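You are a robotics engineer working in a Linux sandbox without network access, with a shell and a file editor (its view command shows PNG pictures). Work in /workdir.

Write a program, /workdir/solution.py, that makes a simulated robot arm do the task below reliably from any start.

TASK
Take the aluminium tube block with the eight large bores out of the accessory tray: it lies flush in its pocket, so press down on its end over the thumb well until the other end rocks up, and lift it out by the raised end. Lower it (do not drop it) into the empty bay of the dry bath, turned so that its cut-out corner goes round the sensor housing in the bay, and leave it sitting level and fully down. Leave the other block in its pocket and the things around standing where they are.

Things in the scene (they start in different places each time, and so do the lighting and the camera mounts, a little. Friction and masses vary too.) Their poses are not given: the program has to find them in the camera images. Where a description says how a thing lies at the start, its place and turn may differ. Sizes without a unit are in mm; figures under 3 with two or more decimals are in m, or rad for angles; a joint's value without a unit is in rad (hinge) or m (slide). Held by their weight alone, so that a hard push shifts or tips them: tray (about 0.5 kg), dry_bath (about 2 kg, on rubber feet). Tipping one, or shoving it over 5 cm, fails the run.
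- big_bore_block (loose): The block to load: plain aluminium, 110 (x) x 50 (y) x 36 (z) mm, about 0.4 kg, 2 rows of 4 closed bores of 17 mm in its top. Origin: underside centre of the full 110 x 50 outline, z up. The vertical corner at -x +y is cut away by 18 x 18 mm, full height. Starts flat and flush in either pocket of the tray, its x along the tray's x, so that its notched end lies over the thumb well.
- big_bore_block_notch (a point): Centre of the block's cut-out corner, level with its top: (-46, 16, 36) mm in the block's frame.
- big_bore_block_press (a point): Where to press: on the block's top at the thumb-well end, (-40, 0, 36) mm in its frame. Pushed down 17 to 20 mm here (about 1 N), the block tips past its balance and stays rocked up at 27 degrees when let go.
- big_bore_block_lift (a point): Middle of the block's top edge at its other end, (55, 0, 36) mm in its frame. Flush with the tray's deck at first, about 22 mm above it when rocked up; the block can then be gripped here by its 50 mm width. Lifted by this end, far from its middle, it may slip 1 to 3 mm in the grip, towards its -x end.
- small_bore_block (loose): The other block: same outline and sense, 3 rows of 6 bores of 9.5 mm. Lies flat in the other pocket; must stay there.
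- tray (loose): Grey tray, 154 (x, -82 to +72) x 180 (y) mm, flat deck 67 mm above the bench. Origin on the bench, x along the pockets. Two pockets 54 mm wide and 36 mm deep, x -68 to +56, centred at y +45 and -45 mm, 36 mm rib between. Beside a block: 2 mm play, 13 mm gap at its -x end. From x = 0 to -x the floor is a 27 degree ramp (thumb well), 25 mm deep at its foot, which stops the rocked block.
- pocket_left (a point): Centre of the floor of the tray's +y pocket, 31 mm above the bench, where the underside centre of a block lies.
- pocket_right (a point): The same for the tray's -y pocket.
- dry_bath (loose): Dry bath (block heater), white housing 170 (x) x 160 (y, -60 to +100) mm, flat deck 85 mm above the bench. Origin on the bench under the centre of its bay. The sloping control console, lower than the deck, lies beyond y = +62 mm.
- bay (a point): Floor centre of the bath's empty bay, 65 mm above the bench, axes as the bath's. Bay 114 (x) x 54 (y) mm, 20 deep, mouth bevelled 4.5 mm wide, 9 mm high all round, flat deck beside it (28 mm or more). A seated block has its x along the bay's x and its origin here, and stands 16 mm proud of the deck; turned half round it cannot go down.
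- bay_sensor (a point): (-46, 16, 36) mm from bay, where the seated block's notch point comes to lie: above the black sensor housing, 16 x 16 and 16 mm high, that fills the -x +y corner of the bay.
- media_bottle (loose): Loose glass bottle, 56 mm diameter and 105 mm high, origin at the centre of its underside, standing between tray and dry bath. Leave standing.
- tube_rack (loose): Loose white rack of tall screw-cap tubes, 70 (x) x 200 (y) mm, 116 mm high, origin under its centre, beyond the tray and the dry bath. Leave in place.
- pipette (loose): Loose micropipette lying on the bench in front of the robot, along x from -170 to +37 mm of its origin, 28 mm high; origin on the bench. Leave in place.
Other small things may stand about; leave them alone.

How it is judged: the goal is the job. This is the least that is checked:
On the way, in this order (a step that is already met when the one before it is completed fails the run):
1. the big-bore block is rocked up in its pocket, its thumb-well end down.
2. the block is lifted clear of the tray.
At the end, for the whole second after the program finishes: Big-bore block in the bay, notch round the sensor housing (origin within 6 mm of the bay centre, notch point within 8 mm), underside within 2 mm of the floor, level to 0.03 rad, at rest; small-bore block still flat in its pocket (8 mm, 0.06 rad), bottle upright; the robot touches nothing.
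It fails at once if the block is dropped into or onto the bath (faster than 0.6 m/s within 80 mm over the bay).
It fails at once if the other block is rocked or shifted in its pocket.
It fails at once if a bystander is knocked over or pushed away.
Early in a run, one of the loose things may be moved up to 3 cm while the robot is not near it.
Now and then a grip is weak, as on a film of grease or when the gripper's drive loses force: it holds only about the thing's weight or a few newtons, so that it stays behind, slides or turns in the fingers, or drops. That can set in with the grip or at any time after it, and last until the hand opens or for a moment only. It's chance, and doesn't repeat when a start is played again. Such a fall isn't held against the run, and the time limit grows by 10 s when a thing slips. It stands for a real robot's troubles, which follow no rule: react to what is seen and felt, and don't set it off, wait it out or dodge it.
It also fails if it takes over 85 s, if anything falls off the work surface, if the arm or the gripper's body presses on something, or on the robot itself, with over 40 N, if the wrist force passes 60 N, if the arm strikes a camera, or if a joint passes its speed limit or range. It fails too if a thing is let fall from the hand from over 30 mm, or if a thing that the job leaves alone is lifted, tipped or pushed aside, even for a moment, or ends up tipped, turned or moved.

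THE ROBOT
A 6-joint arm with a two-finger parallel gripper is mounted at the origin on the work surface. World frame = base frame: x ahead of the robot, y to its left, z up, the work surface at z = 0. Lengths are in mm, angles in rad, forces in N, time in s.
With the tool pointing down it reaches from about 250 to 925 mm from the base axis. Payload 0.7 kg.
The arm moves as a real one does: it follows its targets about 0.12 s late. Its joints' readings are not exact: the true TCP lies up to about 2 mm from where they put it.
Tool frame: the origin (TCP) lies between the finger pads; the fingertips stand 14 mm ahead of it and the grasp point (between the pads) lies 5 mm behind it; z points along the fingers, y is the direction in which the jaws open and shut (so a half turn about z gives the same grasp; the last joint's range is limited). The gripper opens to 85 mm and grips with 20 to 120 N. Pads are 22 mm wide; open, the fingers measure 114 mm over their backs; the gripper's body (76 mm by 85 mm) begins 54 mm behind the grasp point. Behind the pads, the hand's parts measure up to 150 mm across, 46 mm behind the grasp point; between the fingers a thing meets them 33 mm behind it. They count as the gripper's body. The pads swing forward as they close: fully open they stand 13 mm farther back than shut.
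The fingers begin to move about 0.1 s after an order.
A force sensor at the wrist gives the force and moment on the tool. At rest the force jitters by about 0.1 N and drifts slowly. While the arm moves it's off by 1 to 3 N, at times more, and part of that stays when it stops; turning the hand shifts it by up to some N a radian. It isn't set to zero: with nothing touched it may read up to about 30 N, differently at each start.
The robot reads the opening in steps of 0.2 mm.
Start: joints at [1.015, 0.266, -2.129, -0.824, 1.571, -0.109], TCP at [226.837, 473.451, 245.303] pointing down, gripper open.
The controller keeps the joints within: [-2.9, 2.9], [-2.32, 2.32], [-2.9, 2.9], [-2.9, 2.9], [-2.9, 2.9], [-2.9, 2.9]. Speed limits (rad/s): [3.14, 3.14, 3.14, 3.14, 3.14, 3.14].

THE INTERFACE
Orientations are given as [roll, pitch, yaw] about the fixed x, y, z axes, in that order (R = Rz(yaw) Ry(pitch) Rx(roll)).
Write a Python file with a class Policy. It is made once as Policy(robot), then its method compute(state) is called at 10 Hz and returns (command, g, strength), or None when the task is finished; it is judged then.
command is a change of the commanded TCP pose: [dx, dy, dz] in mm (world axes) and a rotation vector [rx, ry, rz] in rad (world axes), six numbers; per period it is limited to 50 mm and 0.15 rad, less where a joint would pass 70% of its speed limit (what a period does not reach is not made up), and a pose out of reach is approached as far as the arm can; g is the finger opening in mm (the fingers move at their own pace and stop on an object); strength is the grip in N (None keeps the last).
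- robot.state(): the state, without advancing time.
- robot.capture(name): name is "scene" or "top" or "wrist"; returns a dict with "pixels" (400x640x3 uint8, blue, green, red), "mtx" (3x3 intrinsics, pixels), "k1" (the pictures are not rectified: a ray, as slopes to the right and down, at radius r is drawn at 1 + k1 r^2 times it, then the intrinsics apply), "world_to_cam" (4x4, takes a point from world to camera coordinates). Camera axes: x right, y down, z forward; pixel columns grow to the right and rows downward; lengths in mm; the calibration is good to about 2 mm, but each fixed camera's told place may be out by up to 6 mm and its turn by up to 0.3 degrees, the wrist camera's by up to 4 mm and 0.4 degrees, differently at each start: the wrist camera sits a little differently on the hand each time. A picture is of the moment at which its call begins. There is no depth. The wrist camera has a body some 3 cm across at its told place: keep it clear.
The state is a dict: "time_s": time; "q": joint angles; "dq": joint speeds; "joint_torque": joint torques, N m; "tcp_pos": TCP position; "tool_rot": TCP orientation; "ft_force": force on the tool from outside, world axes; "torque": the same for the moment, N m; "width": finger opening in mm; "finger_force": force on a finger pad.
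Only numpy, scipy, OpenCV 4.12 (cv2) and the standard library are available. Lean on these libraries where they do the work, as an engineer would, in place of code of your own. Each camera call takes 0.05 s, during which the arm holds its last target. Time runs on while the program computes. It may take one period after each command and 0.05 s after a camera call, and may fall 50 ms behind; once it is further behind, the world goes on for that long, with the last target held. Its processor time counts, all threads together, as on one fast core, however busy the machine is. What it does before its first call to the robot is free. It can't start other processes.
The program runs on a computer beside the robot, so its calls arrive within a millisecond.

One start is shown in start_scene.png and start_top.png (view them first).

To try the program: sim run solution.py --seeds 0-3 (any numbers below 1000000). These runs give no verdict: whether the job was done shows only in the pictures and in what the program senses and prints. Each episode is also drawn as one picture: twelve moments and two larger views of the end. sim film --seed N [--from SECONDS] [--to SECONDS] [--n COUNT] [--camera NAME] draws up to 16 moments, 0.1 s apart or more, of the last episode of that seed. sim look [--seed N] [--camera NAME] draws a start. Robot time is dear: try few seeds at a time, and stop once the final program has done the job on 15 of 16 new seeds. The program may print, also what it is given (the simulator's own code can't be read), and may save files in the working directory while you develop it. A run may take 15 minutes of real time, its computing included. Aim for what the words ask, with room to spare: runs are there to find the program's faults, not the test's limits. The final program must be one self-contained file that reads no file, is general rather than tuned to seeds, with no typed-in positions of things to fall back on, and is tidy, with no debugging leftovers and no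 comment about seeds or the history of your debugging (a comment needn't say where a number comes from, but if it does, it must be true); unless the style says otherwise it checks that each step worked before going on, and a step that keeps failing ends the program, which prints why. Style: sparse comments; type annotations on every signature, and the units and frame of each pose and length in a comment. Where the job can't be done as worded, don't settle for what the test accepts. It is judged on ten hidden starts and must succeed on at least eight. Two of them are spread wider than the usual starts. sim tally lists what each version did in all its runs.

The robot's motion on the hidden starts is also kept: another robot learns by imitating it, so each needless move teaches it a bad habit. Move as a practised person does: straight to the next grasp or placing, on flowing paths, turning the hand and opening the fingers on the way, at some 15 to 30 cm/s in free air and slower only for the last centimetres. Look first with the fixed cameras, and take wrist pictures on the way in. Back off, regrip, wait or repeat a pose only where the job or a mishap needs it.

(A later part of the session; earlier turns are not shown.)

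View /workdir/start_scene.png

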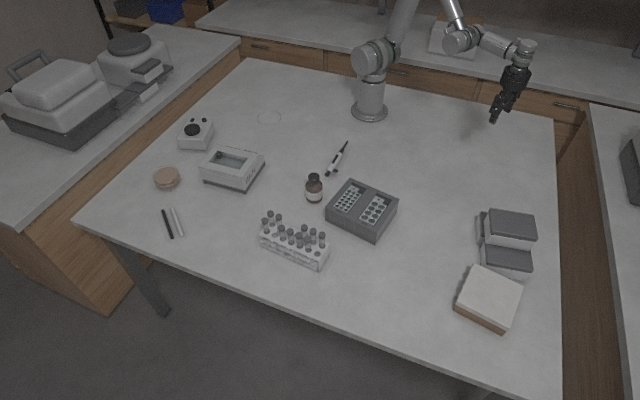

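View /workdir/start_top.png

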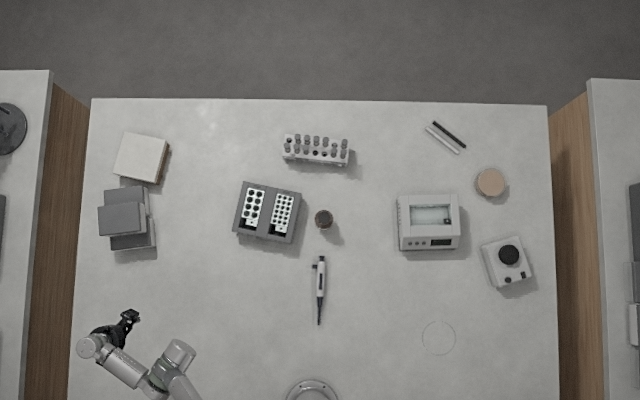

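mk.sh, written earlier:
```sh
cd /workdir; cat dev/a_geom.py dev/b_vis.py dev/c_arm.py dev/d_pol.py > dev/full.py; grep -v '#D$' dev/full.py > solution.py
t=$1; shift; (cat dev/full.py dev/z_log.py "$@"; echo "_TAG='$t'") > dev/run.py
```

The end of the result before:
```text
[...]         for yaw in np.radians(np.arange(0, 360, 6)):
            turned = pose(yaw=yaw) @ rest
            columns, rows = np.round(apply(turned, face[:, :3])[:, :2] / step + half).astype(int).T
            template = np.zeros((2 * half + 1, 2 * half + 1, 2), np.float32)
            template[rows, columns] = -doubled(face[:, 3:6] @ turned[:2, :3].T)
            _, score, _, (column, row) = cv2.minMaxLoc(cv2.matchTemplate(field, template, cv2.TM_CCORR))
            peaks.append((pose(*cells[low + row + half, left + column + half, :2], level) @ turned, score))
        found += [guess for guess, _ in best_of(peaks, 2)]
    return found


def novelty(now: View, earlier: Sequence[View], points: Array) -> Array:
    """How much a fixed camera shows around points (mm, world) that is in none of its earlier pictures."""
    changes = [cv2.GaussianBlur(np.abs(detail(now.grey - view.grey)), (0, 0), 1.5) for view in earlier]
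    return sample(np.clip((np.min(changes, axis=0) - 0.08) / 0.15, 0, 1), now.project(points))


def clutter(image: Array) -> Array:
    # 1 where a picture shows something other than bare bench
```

```bash
cd /workdir; PYTHONPATH=dev python3 - <<'E'
from ed import Ed
e=Ed('dev/b_vis.py')
e.rep('''    ranked = []
''','''    ranked = [(guesses[0], -np.inf)]
''')
e.rep('''guess)
        seen = sample(view.field''','''guess)
        if not len(points):
            continue
        seen = sample(view.field''')
e.rep('0.002, 0.002, 0.003))','0.002, 0.002, 0.003), 1)')
e.rep('# tool frame, fingers fully open','# mm, tool frame, fingers fully open')
E
sh dev/mk.sh i; sim run solution.py --seeds 100-107; sim tally | tail -2
cat > dev/ends.py <<'E'
import sys,glob,cv2,numpy as np,os
I=[]
for s in sys.argv[1:]:
    f=max(glob.glob(f'pics/film_*_{s}.png'),key=os.path.getmtime);im=cv2.imread(f)[675:]
    I.append(cv2.putText(np.hstack([cv2.resize(im[130:350,180:400],(400,400)),im[:,600:]]),s,(5,30),0,1,(0,255,255),2))
cv2.imwrite('m.png',np.vstack([np.hstack(I[k:k+2]) for k in range(0,len(I),2)]))
E
python3 dev/ends.py $(seq 100 107)
```

View /workdir/m.png

```text
seed 100: ran (12.79 s, 0.19 s of it while the program computed)
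  peaks (forces smoothed over 0.04 s; joint_speed as a share of its limit): {'wrist_N': 4.48, 'joint_speed': 0.48}
  printed:
    The block is seated in the bay.
seed 101: ran (13.4 s, 0.2 s of it while the program computed)
  peaks (forces smoothed over 0.04 s; joint_speed as a share of its limit): {'wrist_N': 5.85, 'joint_speed': 0.4}
  printed:
    The block is seated in the bay.
seed 102: ran (12.49 s, 0.19 s of it while the program computed)
  peaks (forces smoothed over 0.04 s; joint_speed as a share of its limit): {'wrist_N': 5.16, 'joint_speed': 0.52}
  printed:
    The block is seated in the bay.
seed 103: ran (13.68 s, 0.18 s of it while the program computed)
  peaks (forces smoothed over 0.04 s; joint_speed as a share of its limit): {'wrist_N': 6.94, 'joint_speed': 0.25}
  printed:
    The block is seated in the bay.
seed 104: ran (11.9 s, 0.2 s of it while the program computed)
  peaks (forces smoothed over 0.04 s; joint_speed as a share of its limit): {'wrist_N': 6.52, 'joint_speed': 0.55}
  printed:
    The block is seated in the bay.
seed 105: ran (12.17 s, 0.17 s of it while the program computed)
  peaks (forces smoothed over 0.04 s; joint_speed as a share of its limit): {'wrist_N': 5.78, 'joint_speed': 0.46}
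  printed:
    The block is seated in the bay.
seed 106: ran (13.02 s, 0.22 s of it while the program computed)
  peaks (forces smoothed over 0.04 s; joint_speed as a share of its limit): {'wrist_N': 4.5, 'joint_speed': 0.35}
  printed:
    The block is seated in the bay.
seed 107: ran (12.48 s, 0.18 s of it while the program computed)
  peaks (forces smoothed over 0.04 s; joint_speed as a share of its limit): {'wrist_N': 5.31, 'joint_speed': 0.51}
  printed:
    The block is seated in the bay.
seed 100 drawn, picture: /workdir/pics/film_54_100.png
seed 101 drawn, picture: /workdir/pics/film_54_101.png
seed 102 drawn, picture: /workdir/pics/film_54_102.png
seed 103 drawn, picture: /workdir/pics/film_54_103.png
seed 104 drawn, picture: /workdir/pics/film_54_104.png
seed 105 drawn, picture: /workdir/pics/film_54_105.png
seed 106 drawn, picture: /workdir/pics/film_54_106.png
seed 107 drawn, picture: /workdir/pics/film_54_107.png
8 run
version 11, dev/run.py: 2 runs, on seeds 5,11; peak wrist force 12 N, highest fall 33 mm, largest shift of a thing to be left alone 99 mm
version 12, solution.py as it stands: 8 runs, on seeds 100-107; peak wrist force 7 N, highest fall 0 mm, largest shift of a thing to be left alone 0 mm
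Traceback (most recent call last):
  File "/workdir/dev/ends.py", line 5, in <module>
    I.append(cv2.putText(np.hstack([cv2.resize(im[130:350,180:400],(400,400)),im[:,600:]]),s,(5,30),0,1,(0,255,255),2))
                         ~~~~~~~~~^^^^^^^^^^^^^^^^^^^^^^^^^^^^^^^^^^^^^^^^^^^^^^^^^^^^^^^^
ValueError: all the input array dimensions except for the concatenation axis must match exactly, but along dimension 0, the array at index 0 has size 400 and the array at index 1 has size 450
```

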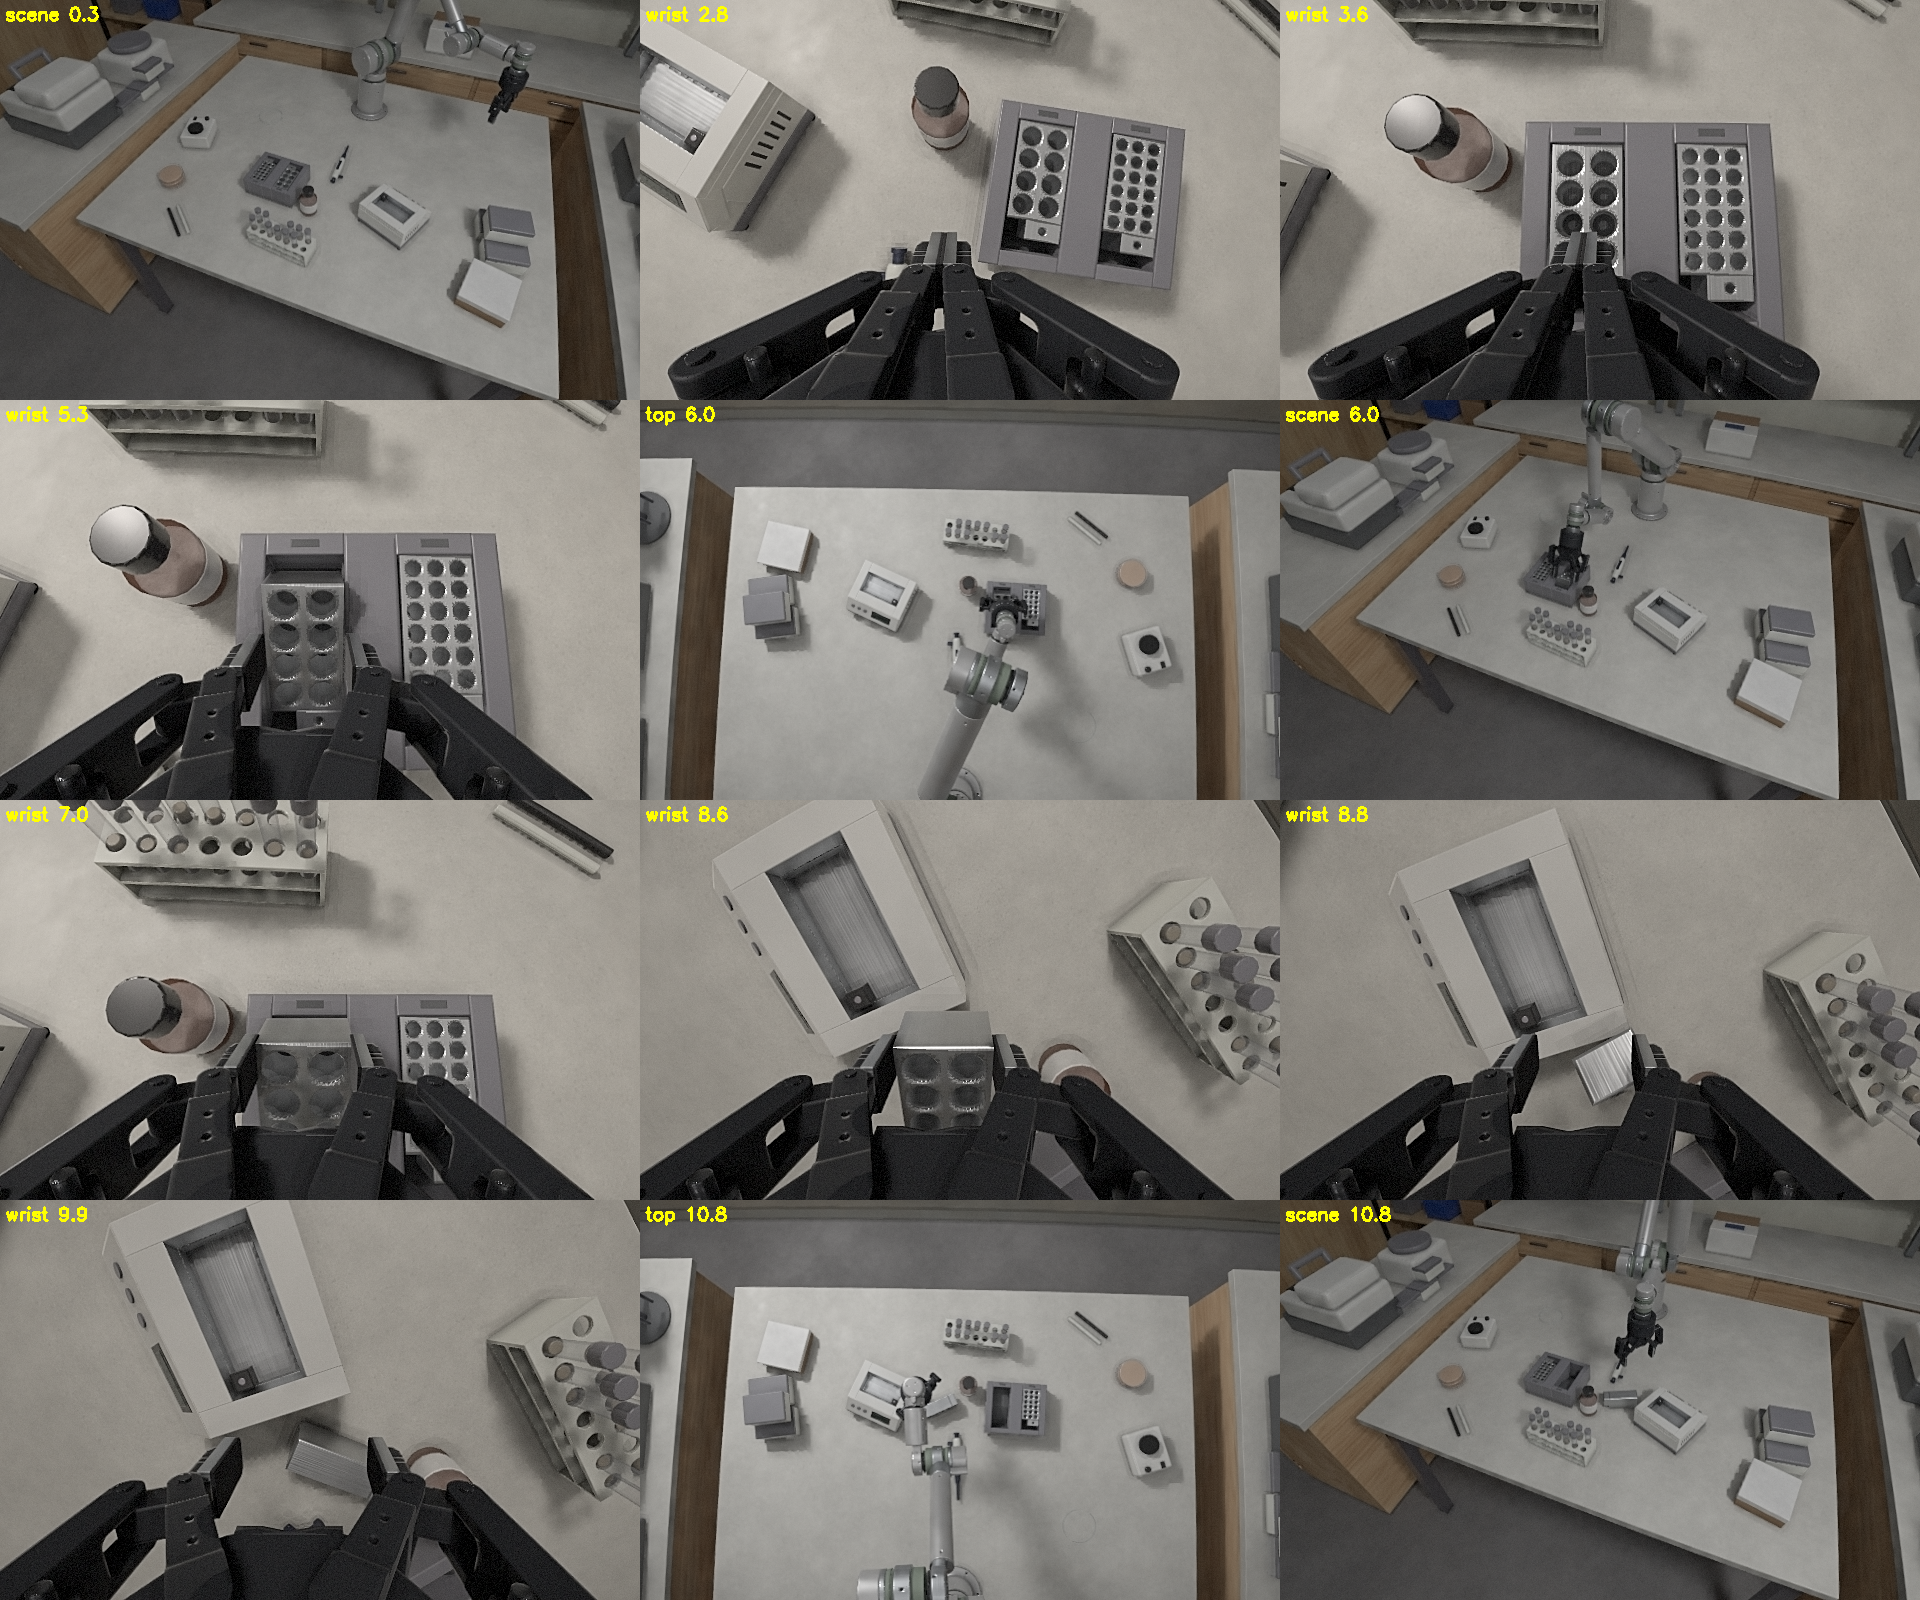

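```bash
cd /workdir && cat dev/ends.py; ls -t pics | head -12; python3 -c "
import cv2,glob
for f in sorted(glob.glob('pics/film_54_*'))[:2]: print(f, cv2.imread(f).shape)"; md5sum solution.py
```

```text
import sys,glob,cv2,numpy as np,os
I=[]
for s in sys.argv[1:]:
    f=max(glob.glob(f'pics/film_*_{s}.png'),key=os.path.getmtime);im=cv2.imread(f)[675:]
    I.append(cv2.putText(np.hstack([cv2.resize(im[130:350,180:400],(400,400)),im[:,600:]]),s,(5,30),0,1,(0,255,255),2))
cv2.imwrite('m.png',np.vstack([np.hstack(I[k:k+2]) for k in range(0,len(I),2)]))
film_54_107.png
film_54_106.png
film_54_105.png
film_54_104.png
film_54_103.png
film_54_102.png
film_54_101.png
film_54_100.png
film_46_11.png
film_46_5.png
film_44_28.png
film_44_11.png
pics/film_54_100.png (1125, 1200, 3)
pics/film_54_101.png (1125, 1200, 3)
fc18c1632dda3711b3c6a4213861f6a2  solution.py
```

```bash
cd /workdir && sed -i 's/(400,400)/(450,450)/' dev/ends.py && rm -f m.png && python3 dev/ends.py 100 101 102 103 104 105 106 107 && ls -l m.png
```

View /workdir/m.png

```text
-rw-r--r-- 1 agent agent 5338043 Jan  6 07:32 m.png
```

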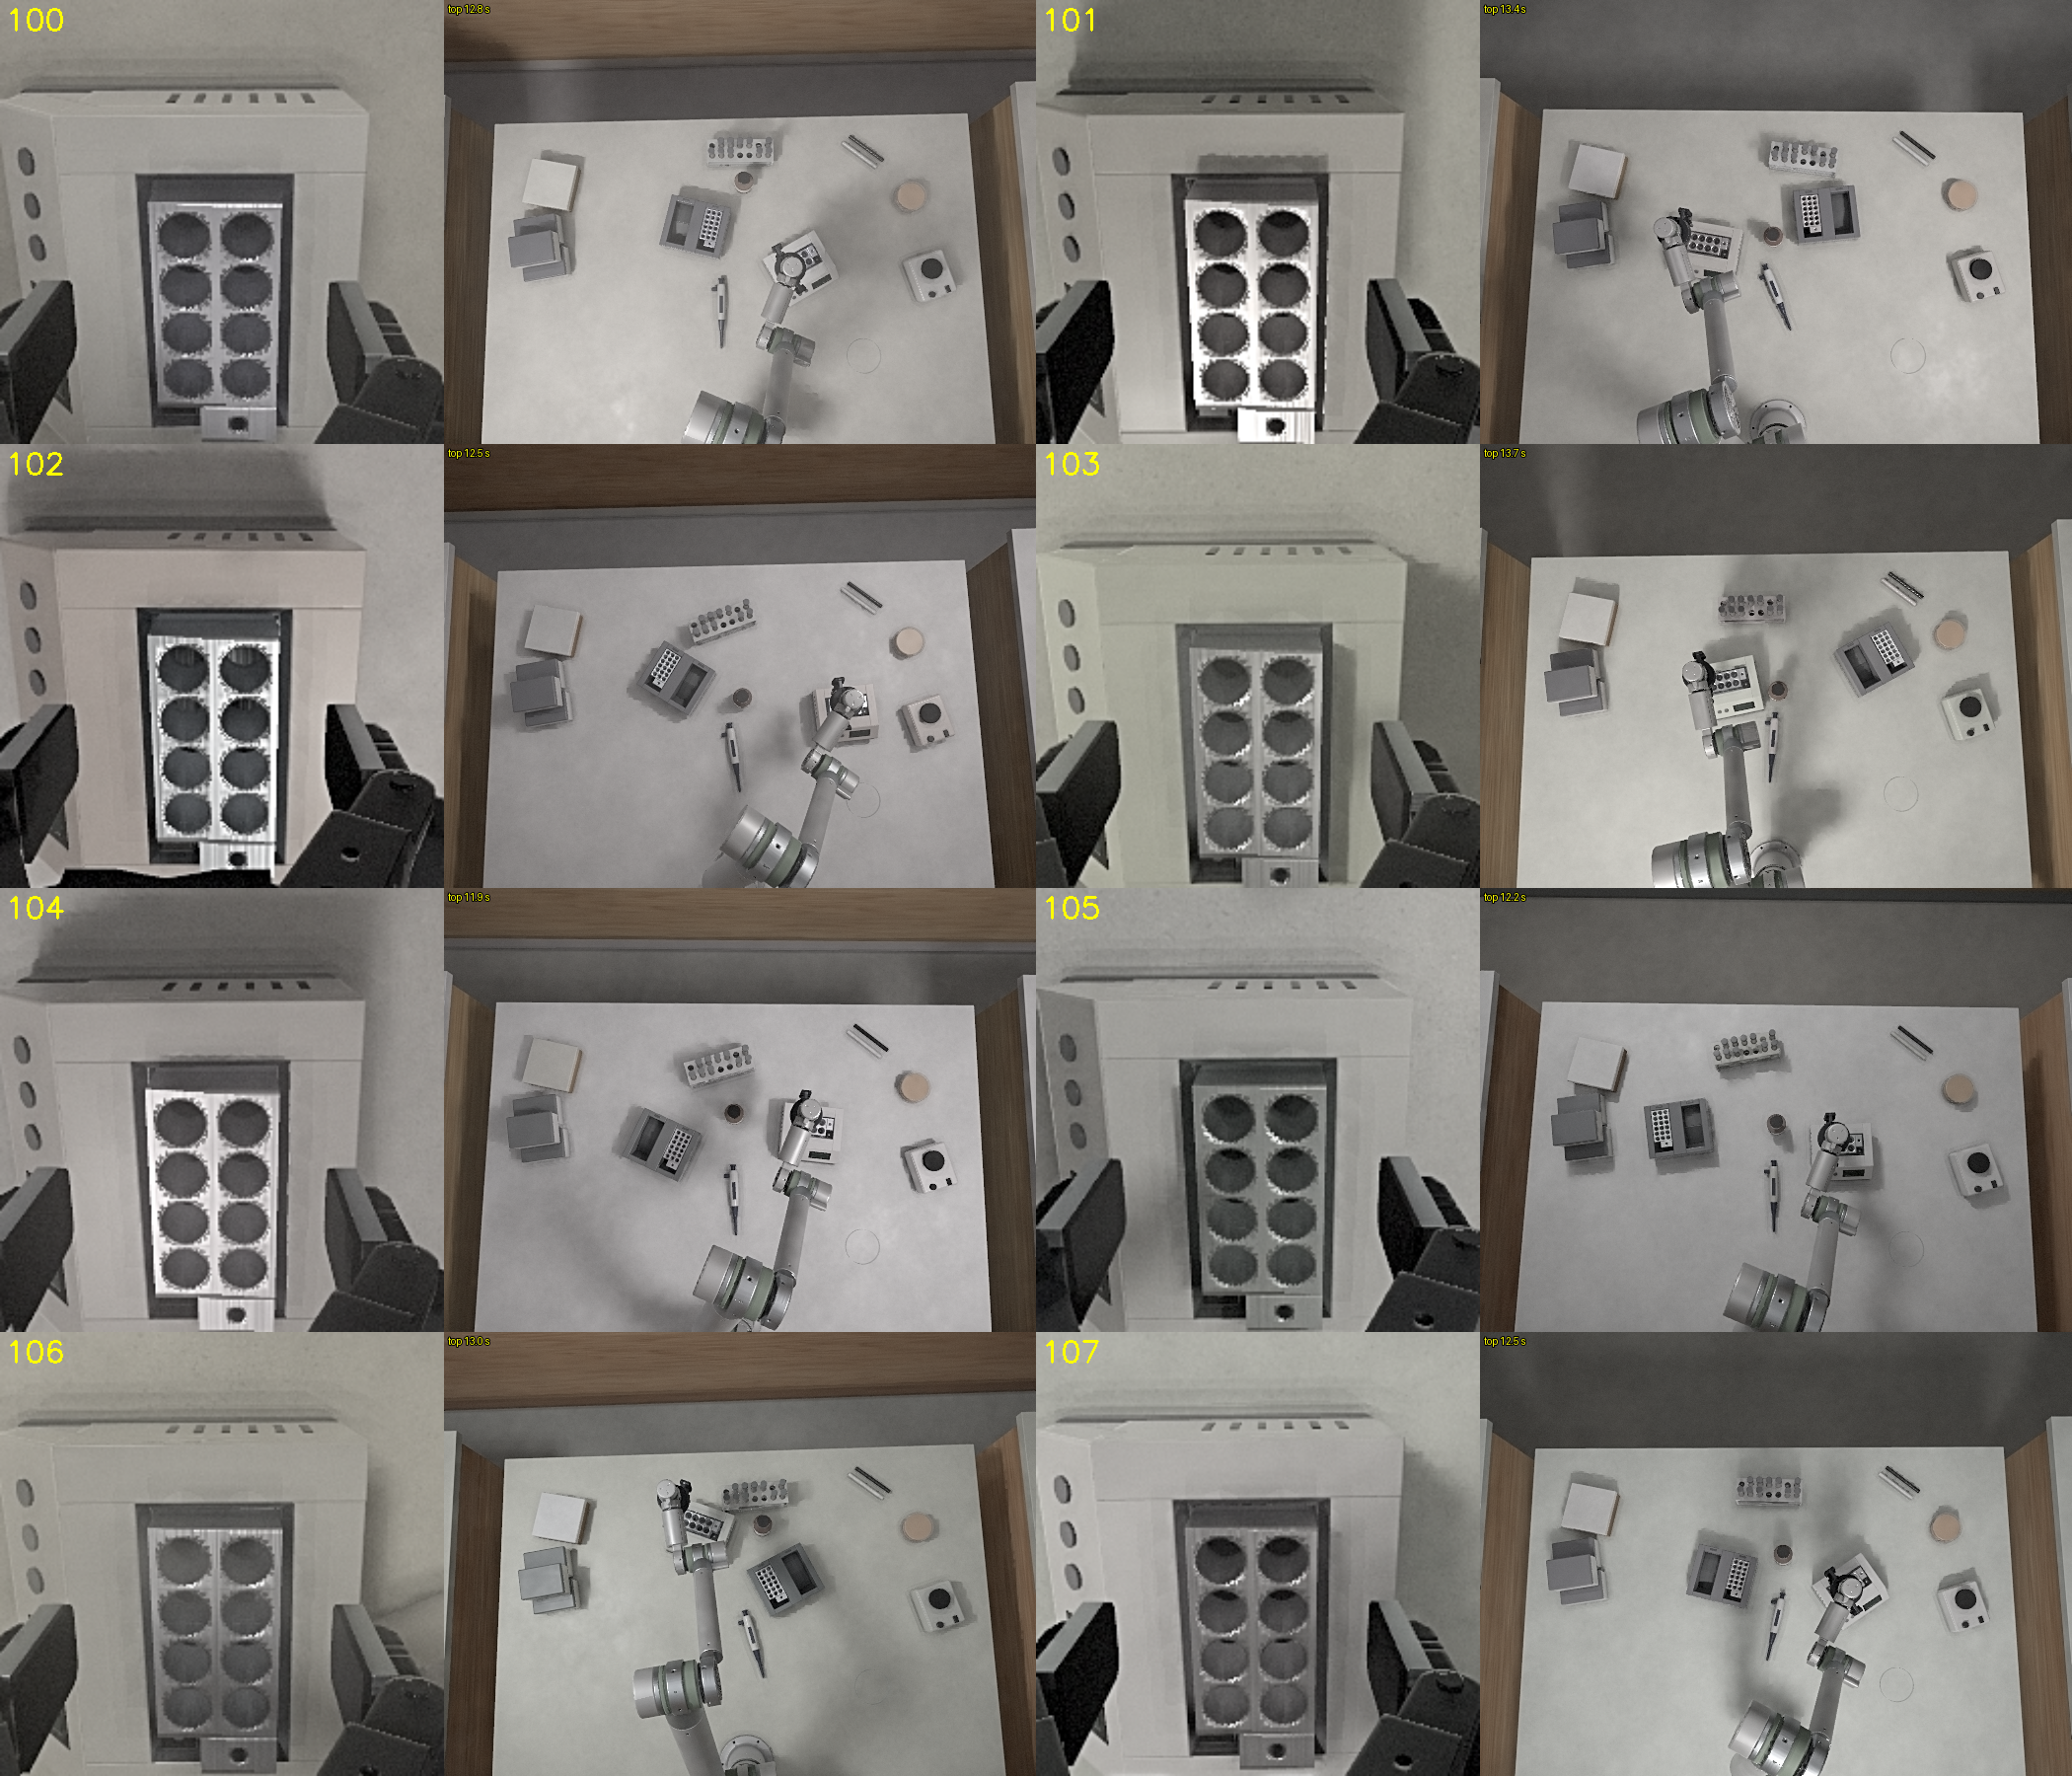

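```bash
cd /workdir && sim run solution.py --seeds 108-115; rm -f m.png; python3 dev/ends.py 108 109 110 111 112 113 114 115; sim tally | tail -25
```

View /workdir/m.png

```text
seed 108: ran (12.85 s, 0.2 s of it while the program computed)
  peaks (forces smoothed over 0.04 s; joint_speed as a share of its limit): {'wrist_N': 8.08, 'joint_speed': 0.53}
  printed:
    Placing the block anew: it moved in the fingers.
    The block is seated in the bay.
seed 109: ran (13.19 s, 0.19 s of it while the program computed)
  peaks (forces smoothed over 0.04 s; joint_speed as a share of its limit): {'wrist_N': 5.68, 'joint_speed': 0.51}
  printed:
    The block is seated in the bay.
seed 110: ran (12.7 s, 0.2 s of it while the program computed)
  peaks (forces smoothed over 0.04 s; joint_speed as a share of its limit): {'wrist_N': 5.95, 'joint_speed': 0.46}
  printed:
    The block is seated in the bay.
seed 111: ran (12.7 s, 0.2 s of it while the program computed)
  peaks (forces smoothed over 0.04 s; joint_speed as a share of its limit): {'wrist_N': 8.37, 'joint_speed': 0.47}
  printed:
    The block is seated in the bay.
seed 112: ran (12.38 s, 0.18 s of it while the program computed)
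  peaks (forces smoothed over 0.04 s; joint_speed as a share of its limit): {'wrist_N': 8.48, 'joint_speed': 0.43}
  printed:
    The block is seated in the bay.
seed 113: ran (12.28 s, 0.18 s of it while the program computed)
  peaks (forces smoothed over 0.04 s; joint_speed as a share of its limit): {'wrist_N': 6.14, 'joint_speed': 0.5}
  printed:
    The block is seated in the bay.
seed 114: ran (13.59 s, 0.19 s of it while the program computed)
  peaks (forces smoothed over 0.04 s; joint_speed as a share of its limit): {'wrist_N': 5.72, 'joint_speed': 0.41}
  printed:
    The block is seated in the bay.
seed 115: ran (13.59 s, 0.19 s of it while the program computed)
  peaks (forces smoothed over 0.04 s; joint_speed as a share of its limit): {'wrist_N': 6.83, 'joint_speed': 0.41}
  printed:
    The block is seated in the bay.
seed 108 drawn, picture: /workdir/pics/film_62_108.png
seed 109 drawn, picture: /workdir/pics/film_62_109.png
seed 110 drawn, picture: /workdir/pics/film_62_110.png
seed 111 drawn, picture: /workdir/pics/film_62_111.png
seed 112 drawn, picture: /workdir/pics/film_62_112.png
seed 113 drawn, picture: /workdir/pics/film_62_113.png
seed 114 drawn, picture: /workdir/pics/film_62_114.png
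seed 115 drawn, picture: /workdir/pics/film_62_115.png
8 run
version 1, dev/probe0.py: 4 runs, on seeds 0-3; peak wrist force 0 N, highest fall 0 mm, largest shift of a thing to be left alone 0 mm
version 2, dev/probe1.py: 2 runs, on seeds 0-1; peak wrist force 2 N, highest fall 0 mm, largest shift of a thing to be left alone 0 mm
version 3, dev/probe2.py: 2 runs, on seeds 4-5; peak wrist force 13 N, highest fall 0 mm, largest shift of a thing to be left alone 0 mm
version 4, dev/run.py: 2 runs, on seeds 0-1; peak wrist force 23 N, highest fall 0 mm, largest shift of a thing to be left alone 2 mm
version 5, dev/run.py: 10 runs, on seeds 2-11; peak wrist force 10 N, highest fall 44 mm, largest shift of a thing to be left alone 2 mm
version 6, dev/run.py: 4 runs, on seeds 0,6,8,28; peak wrist force 6 N, highest fall 0 mm, largest shift of a thing to be left alone 0 mm
version 7, dev/run.py: 6 runs, on seeds 2-5,7,11; peak wrist force 14 N, highest fall 51 mm, largest shift of a thing to be left alone 5 mm
version 8, dev/run.py: 6 runs, on seeds 1-5,8; peak wrist force 20 N, highest fall 46 mm, largest shift of a thing to be left alone 27 mm
version 9, dev/run.py: 4 runs, on seeds 1-3,8; peak wrist force 11 N, highest fall 26 mm, largest shift of a thing to be left alone 27 mm
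version 10, dev/run.py: 4 runs, on seeds 2,7,11,28; peak wrist force 28 N, highest fall 33 mm, largest shift of a thing to be left alone 99 mm
version 11, dev/run.py: 2 runs, on seeds 5,11; peak wrist force 12 N, highest fall 33 mm, largest shift of a thing to be left alone 99 mm
version 12, solution.py as it stands: 16 runs, on seeds 100-115; peak wrist force 8 N, highest fall 0 mm, largest shift of a thing to be left alone 0 mm
```

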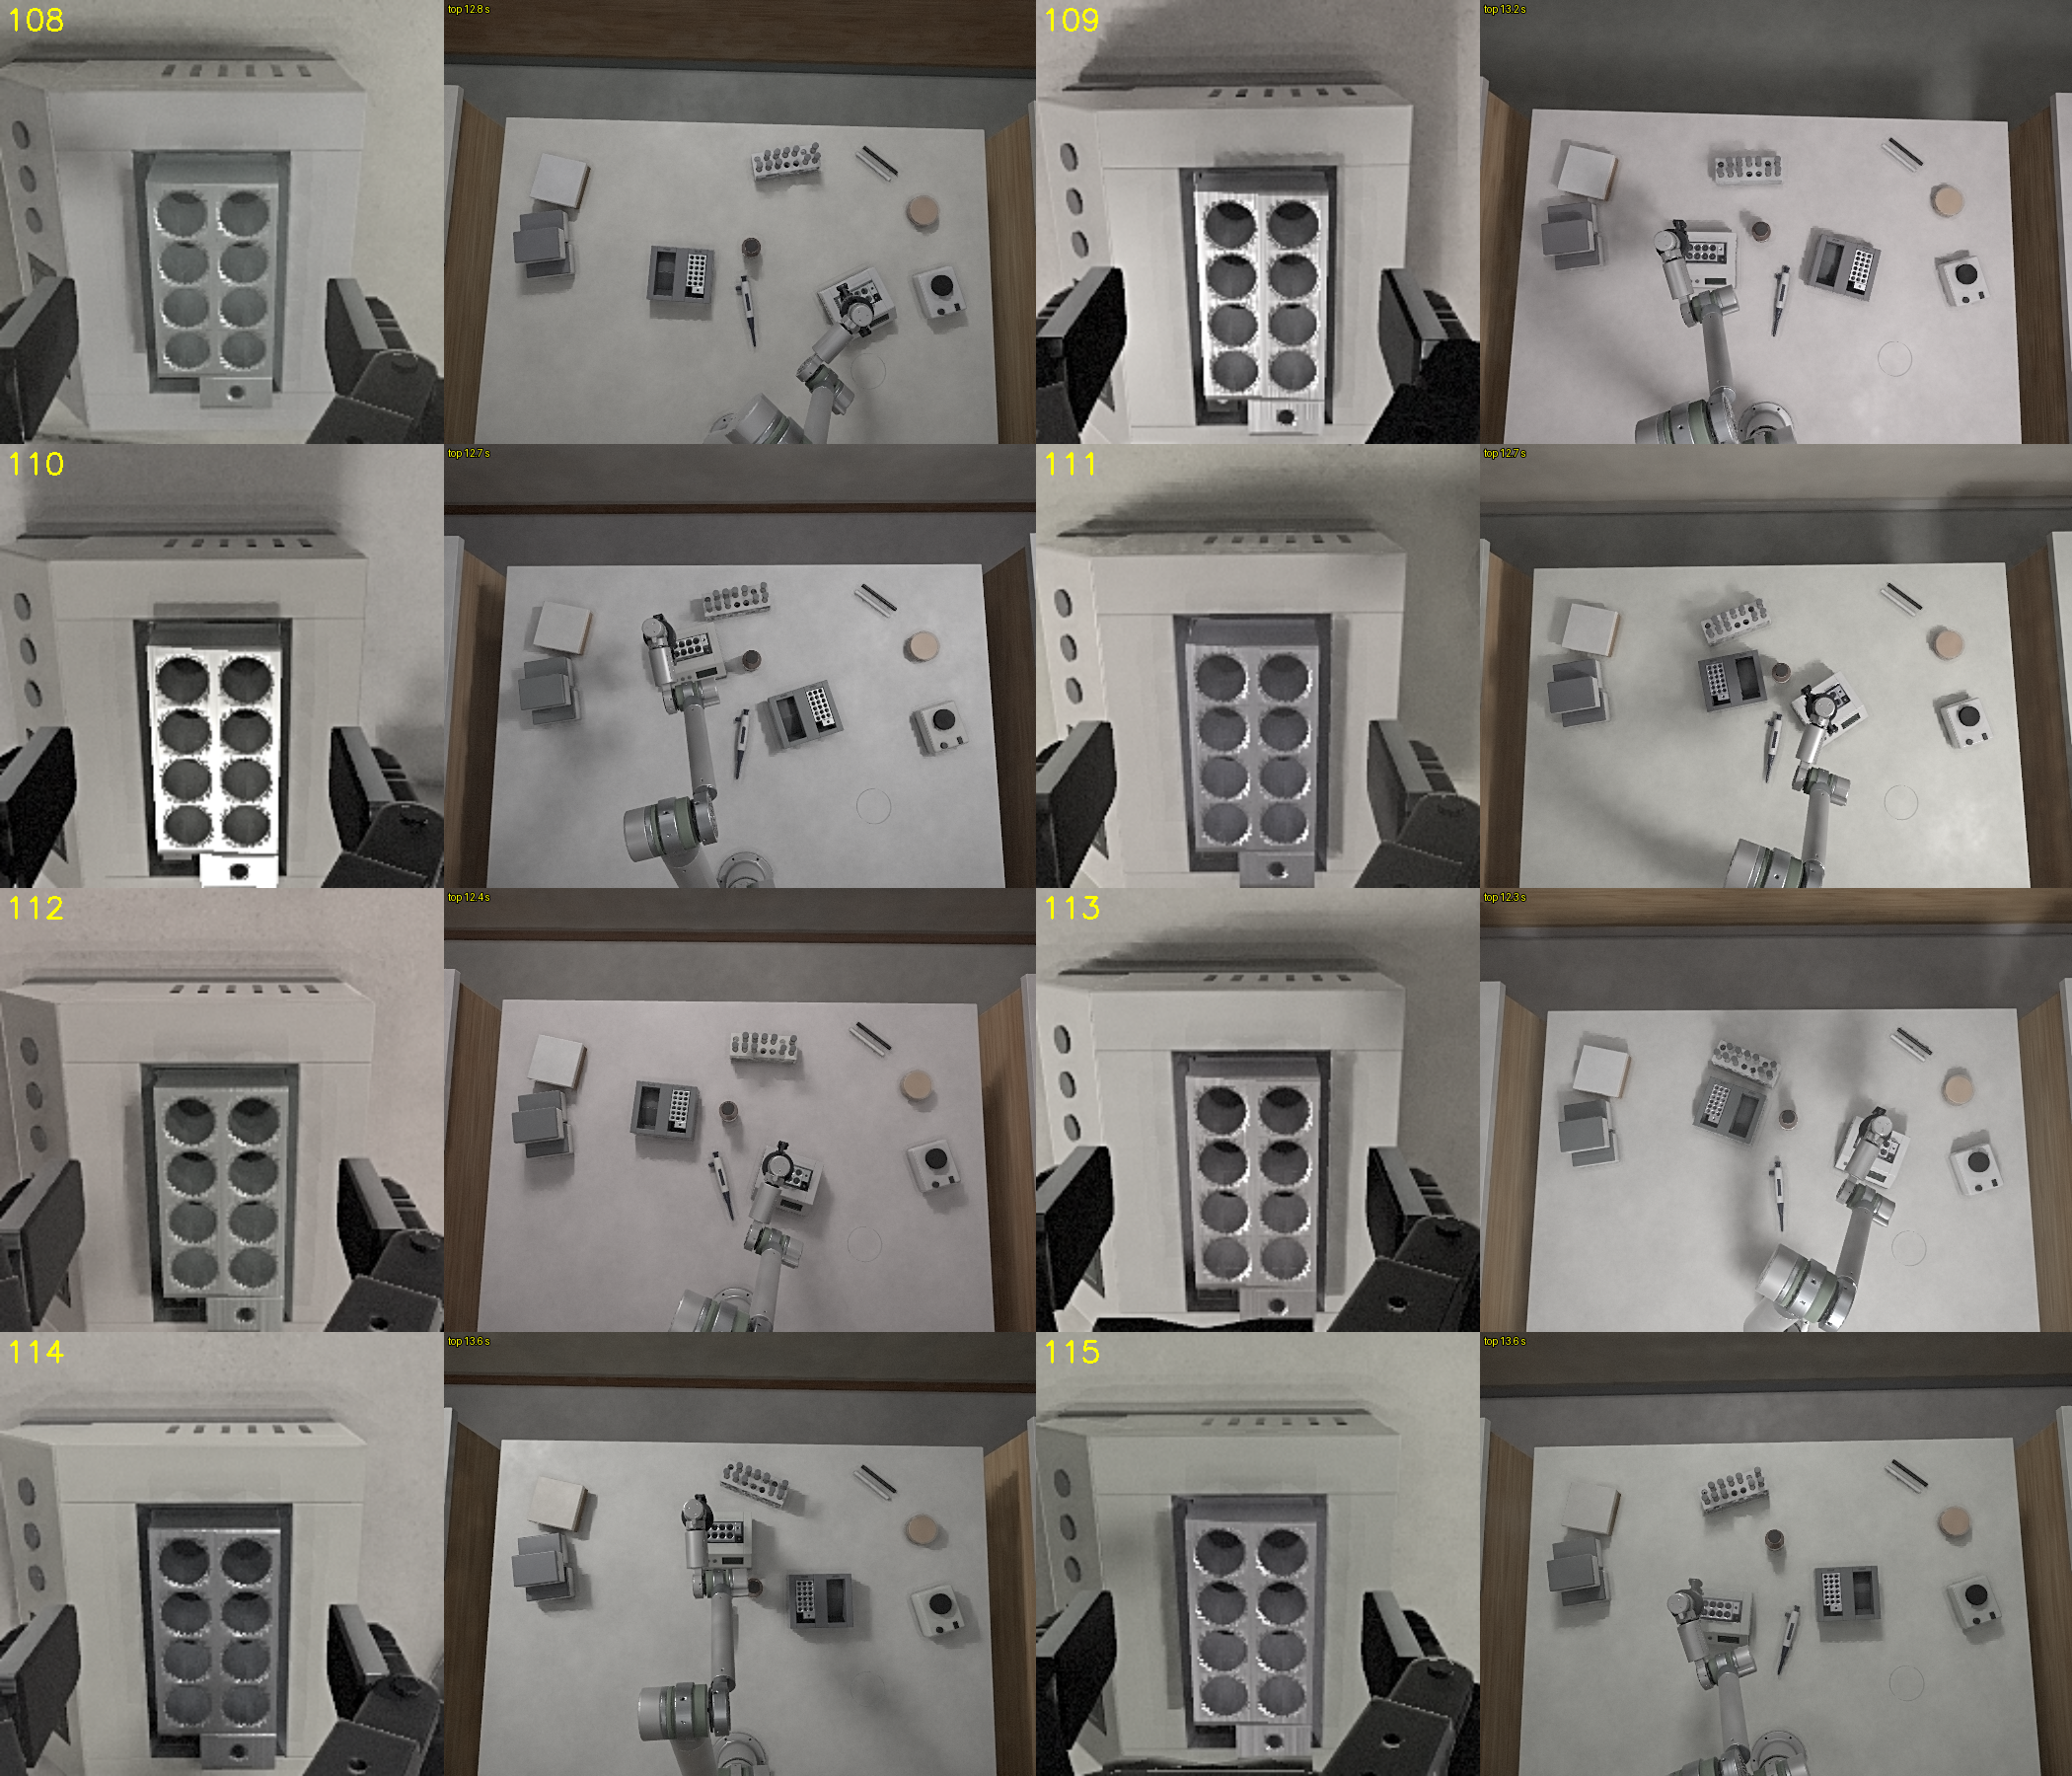

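```bash
cd /workdir && sim film --seed 108 --from 5.5 --to 12.8 --n 16 --camera wrist | tee /tmp/o; cp $(grep -o '/workdir/[^ ]*png' /tmp/o | tail -1) m.png; md5sum solution.py; grep -nE "seed|open\(|imwrite|#D|debug" solution.py
```

View /workdir/m.png

```text
picture: /workdir/pics/part_0_108.png
fc18c1632dda3711b3c6a4213861f6a2  solution.py
```

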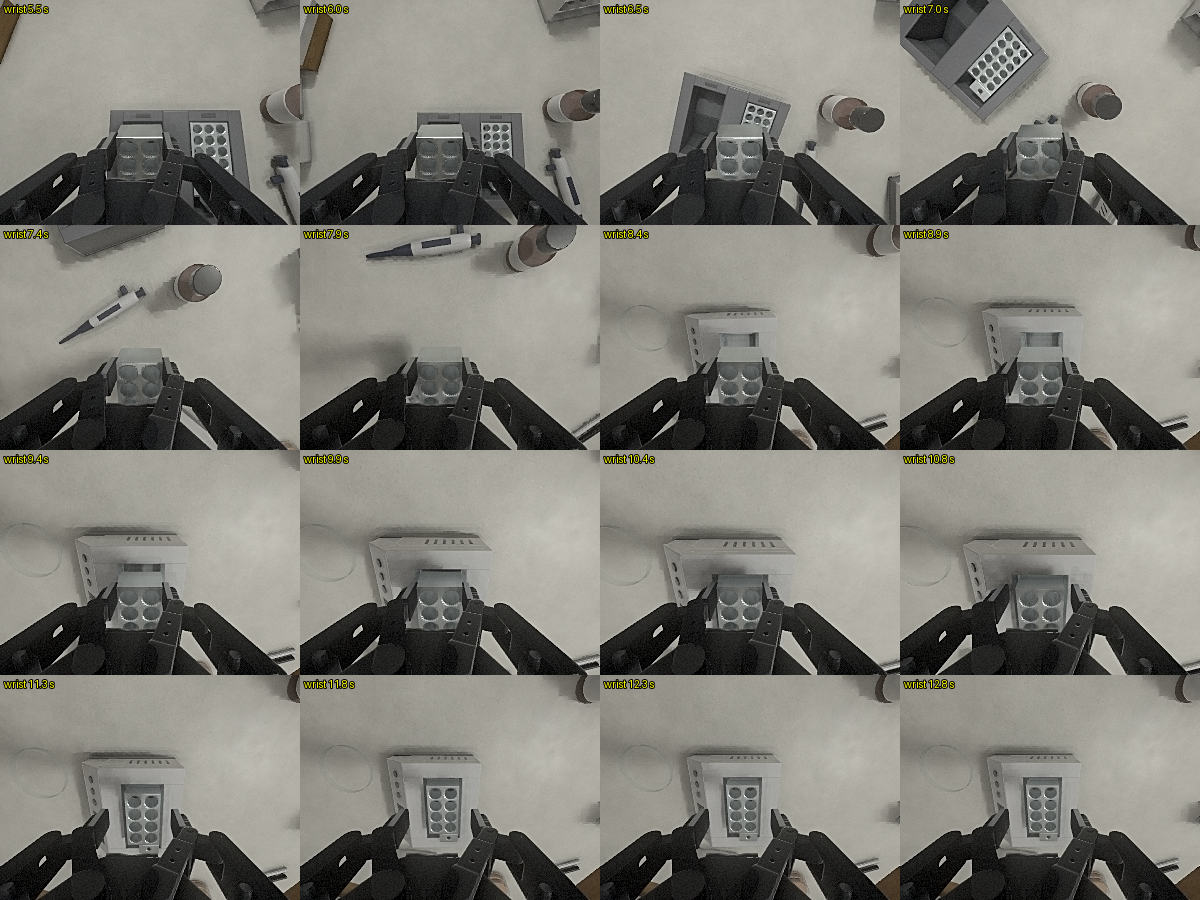

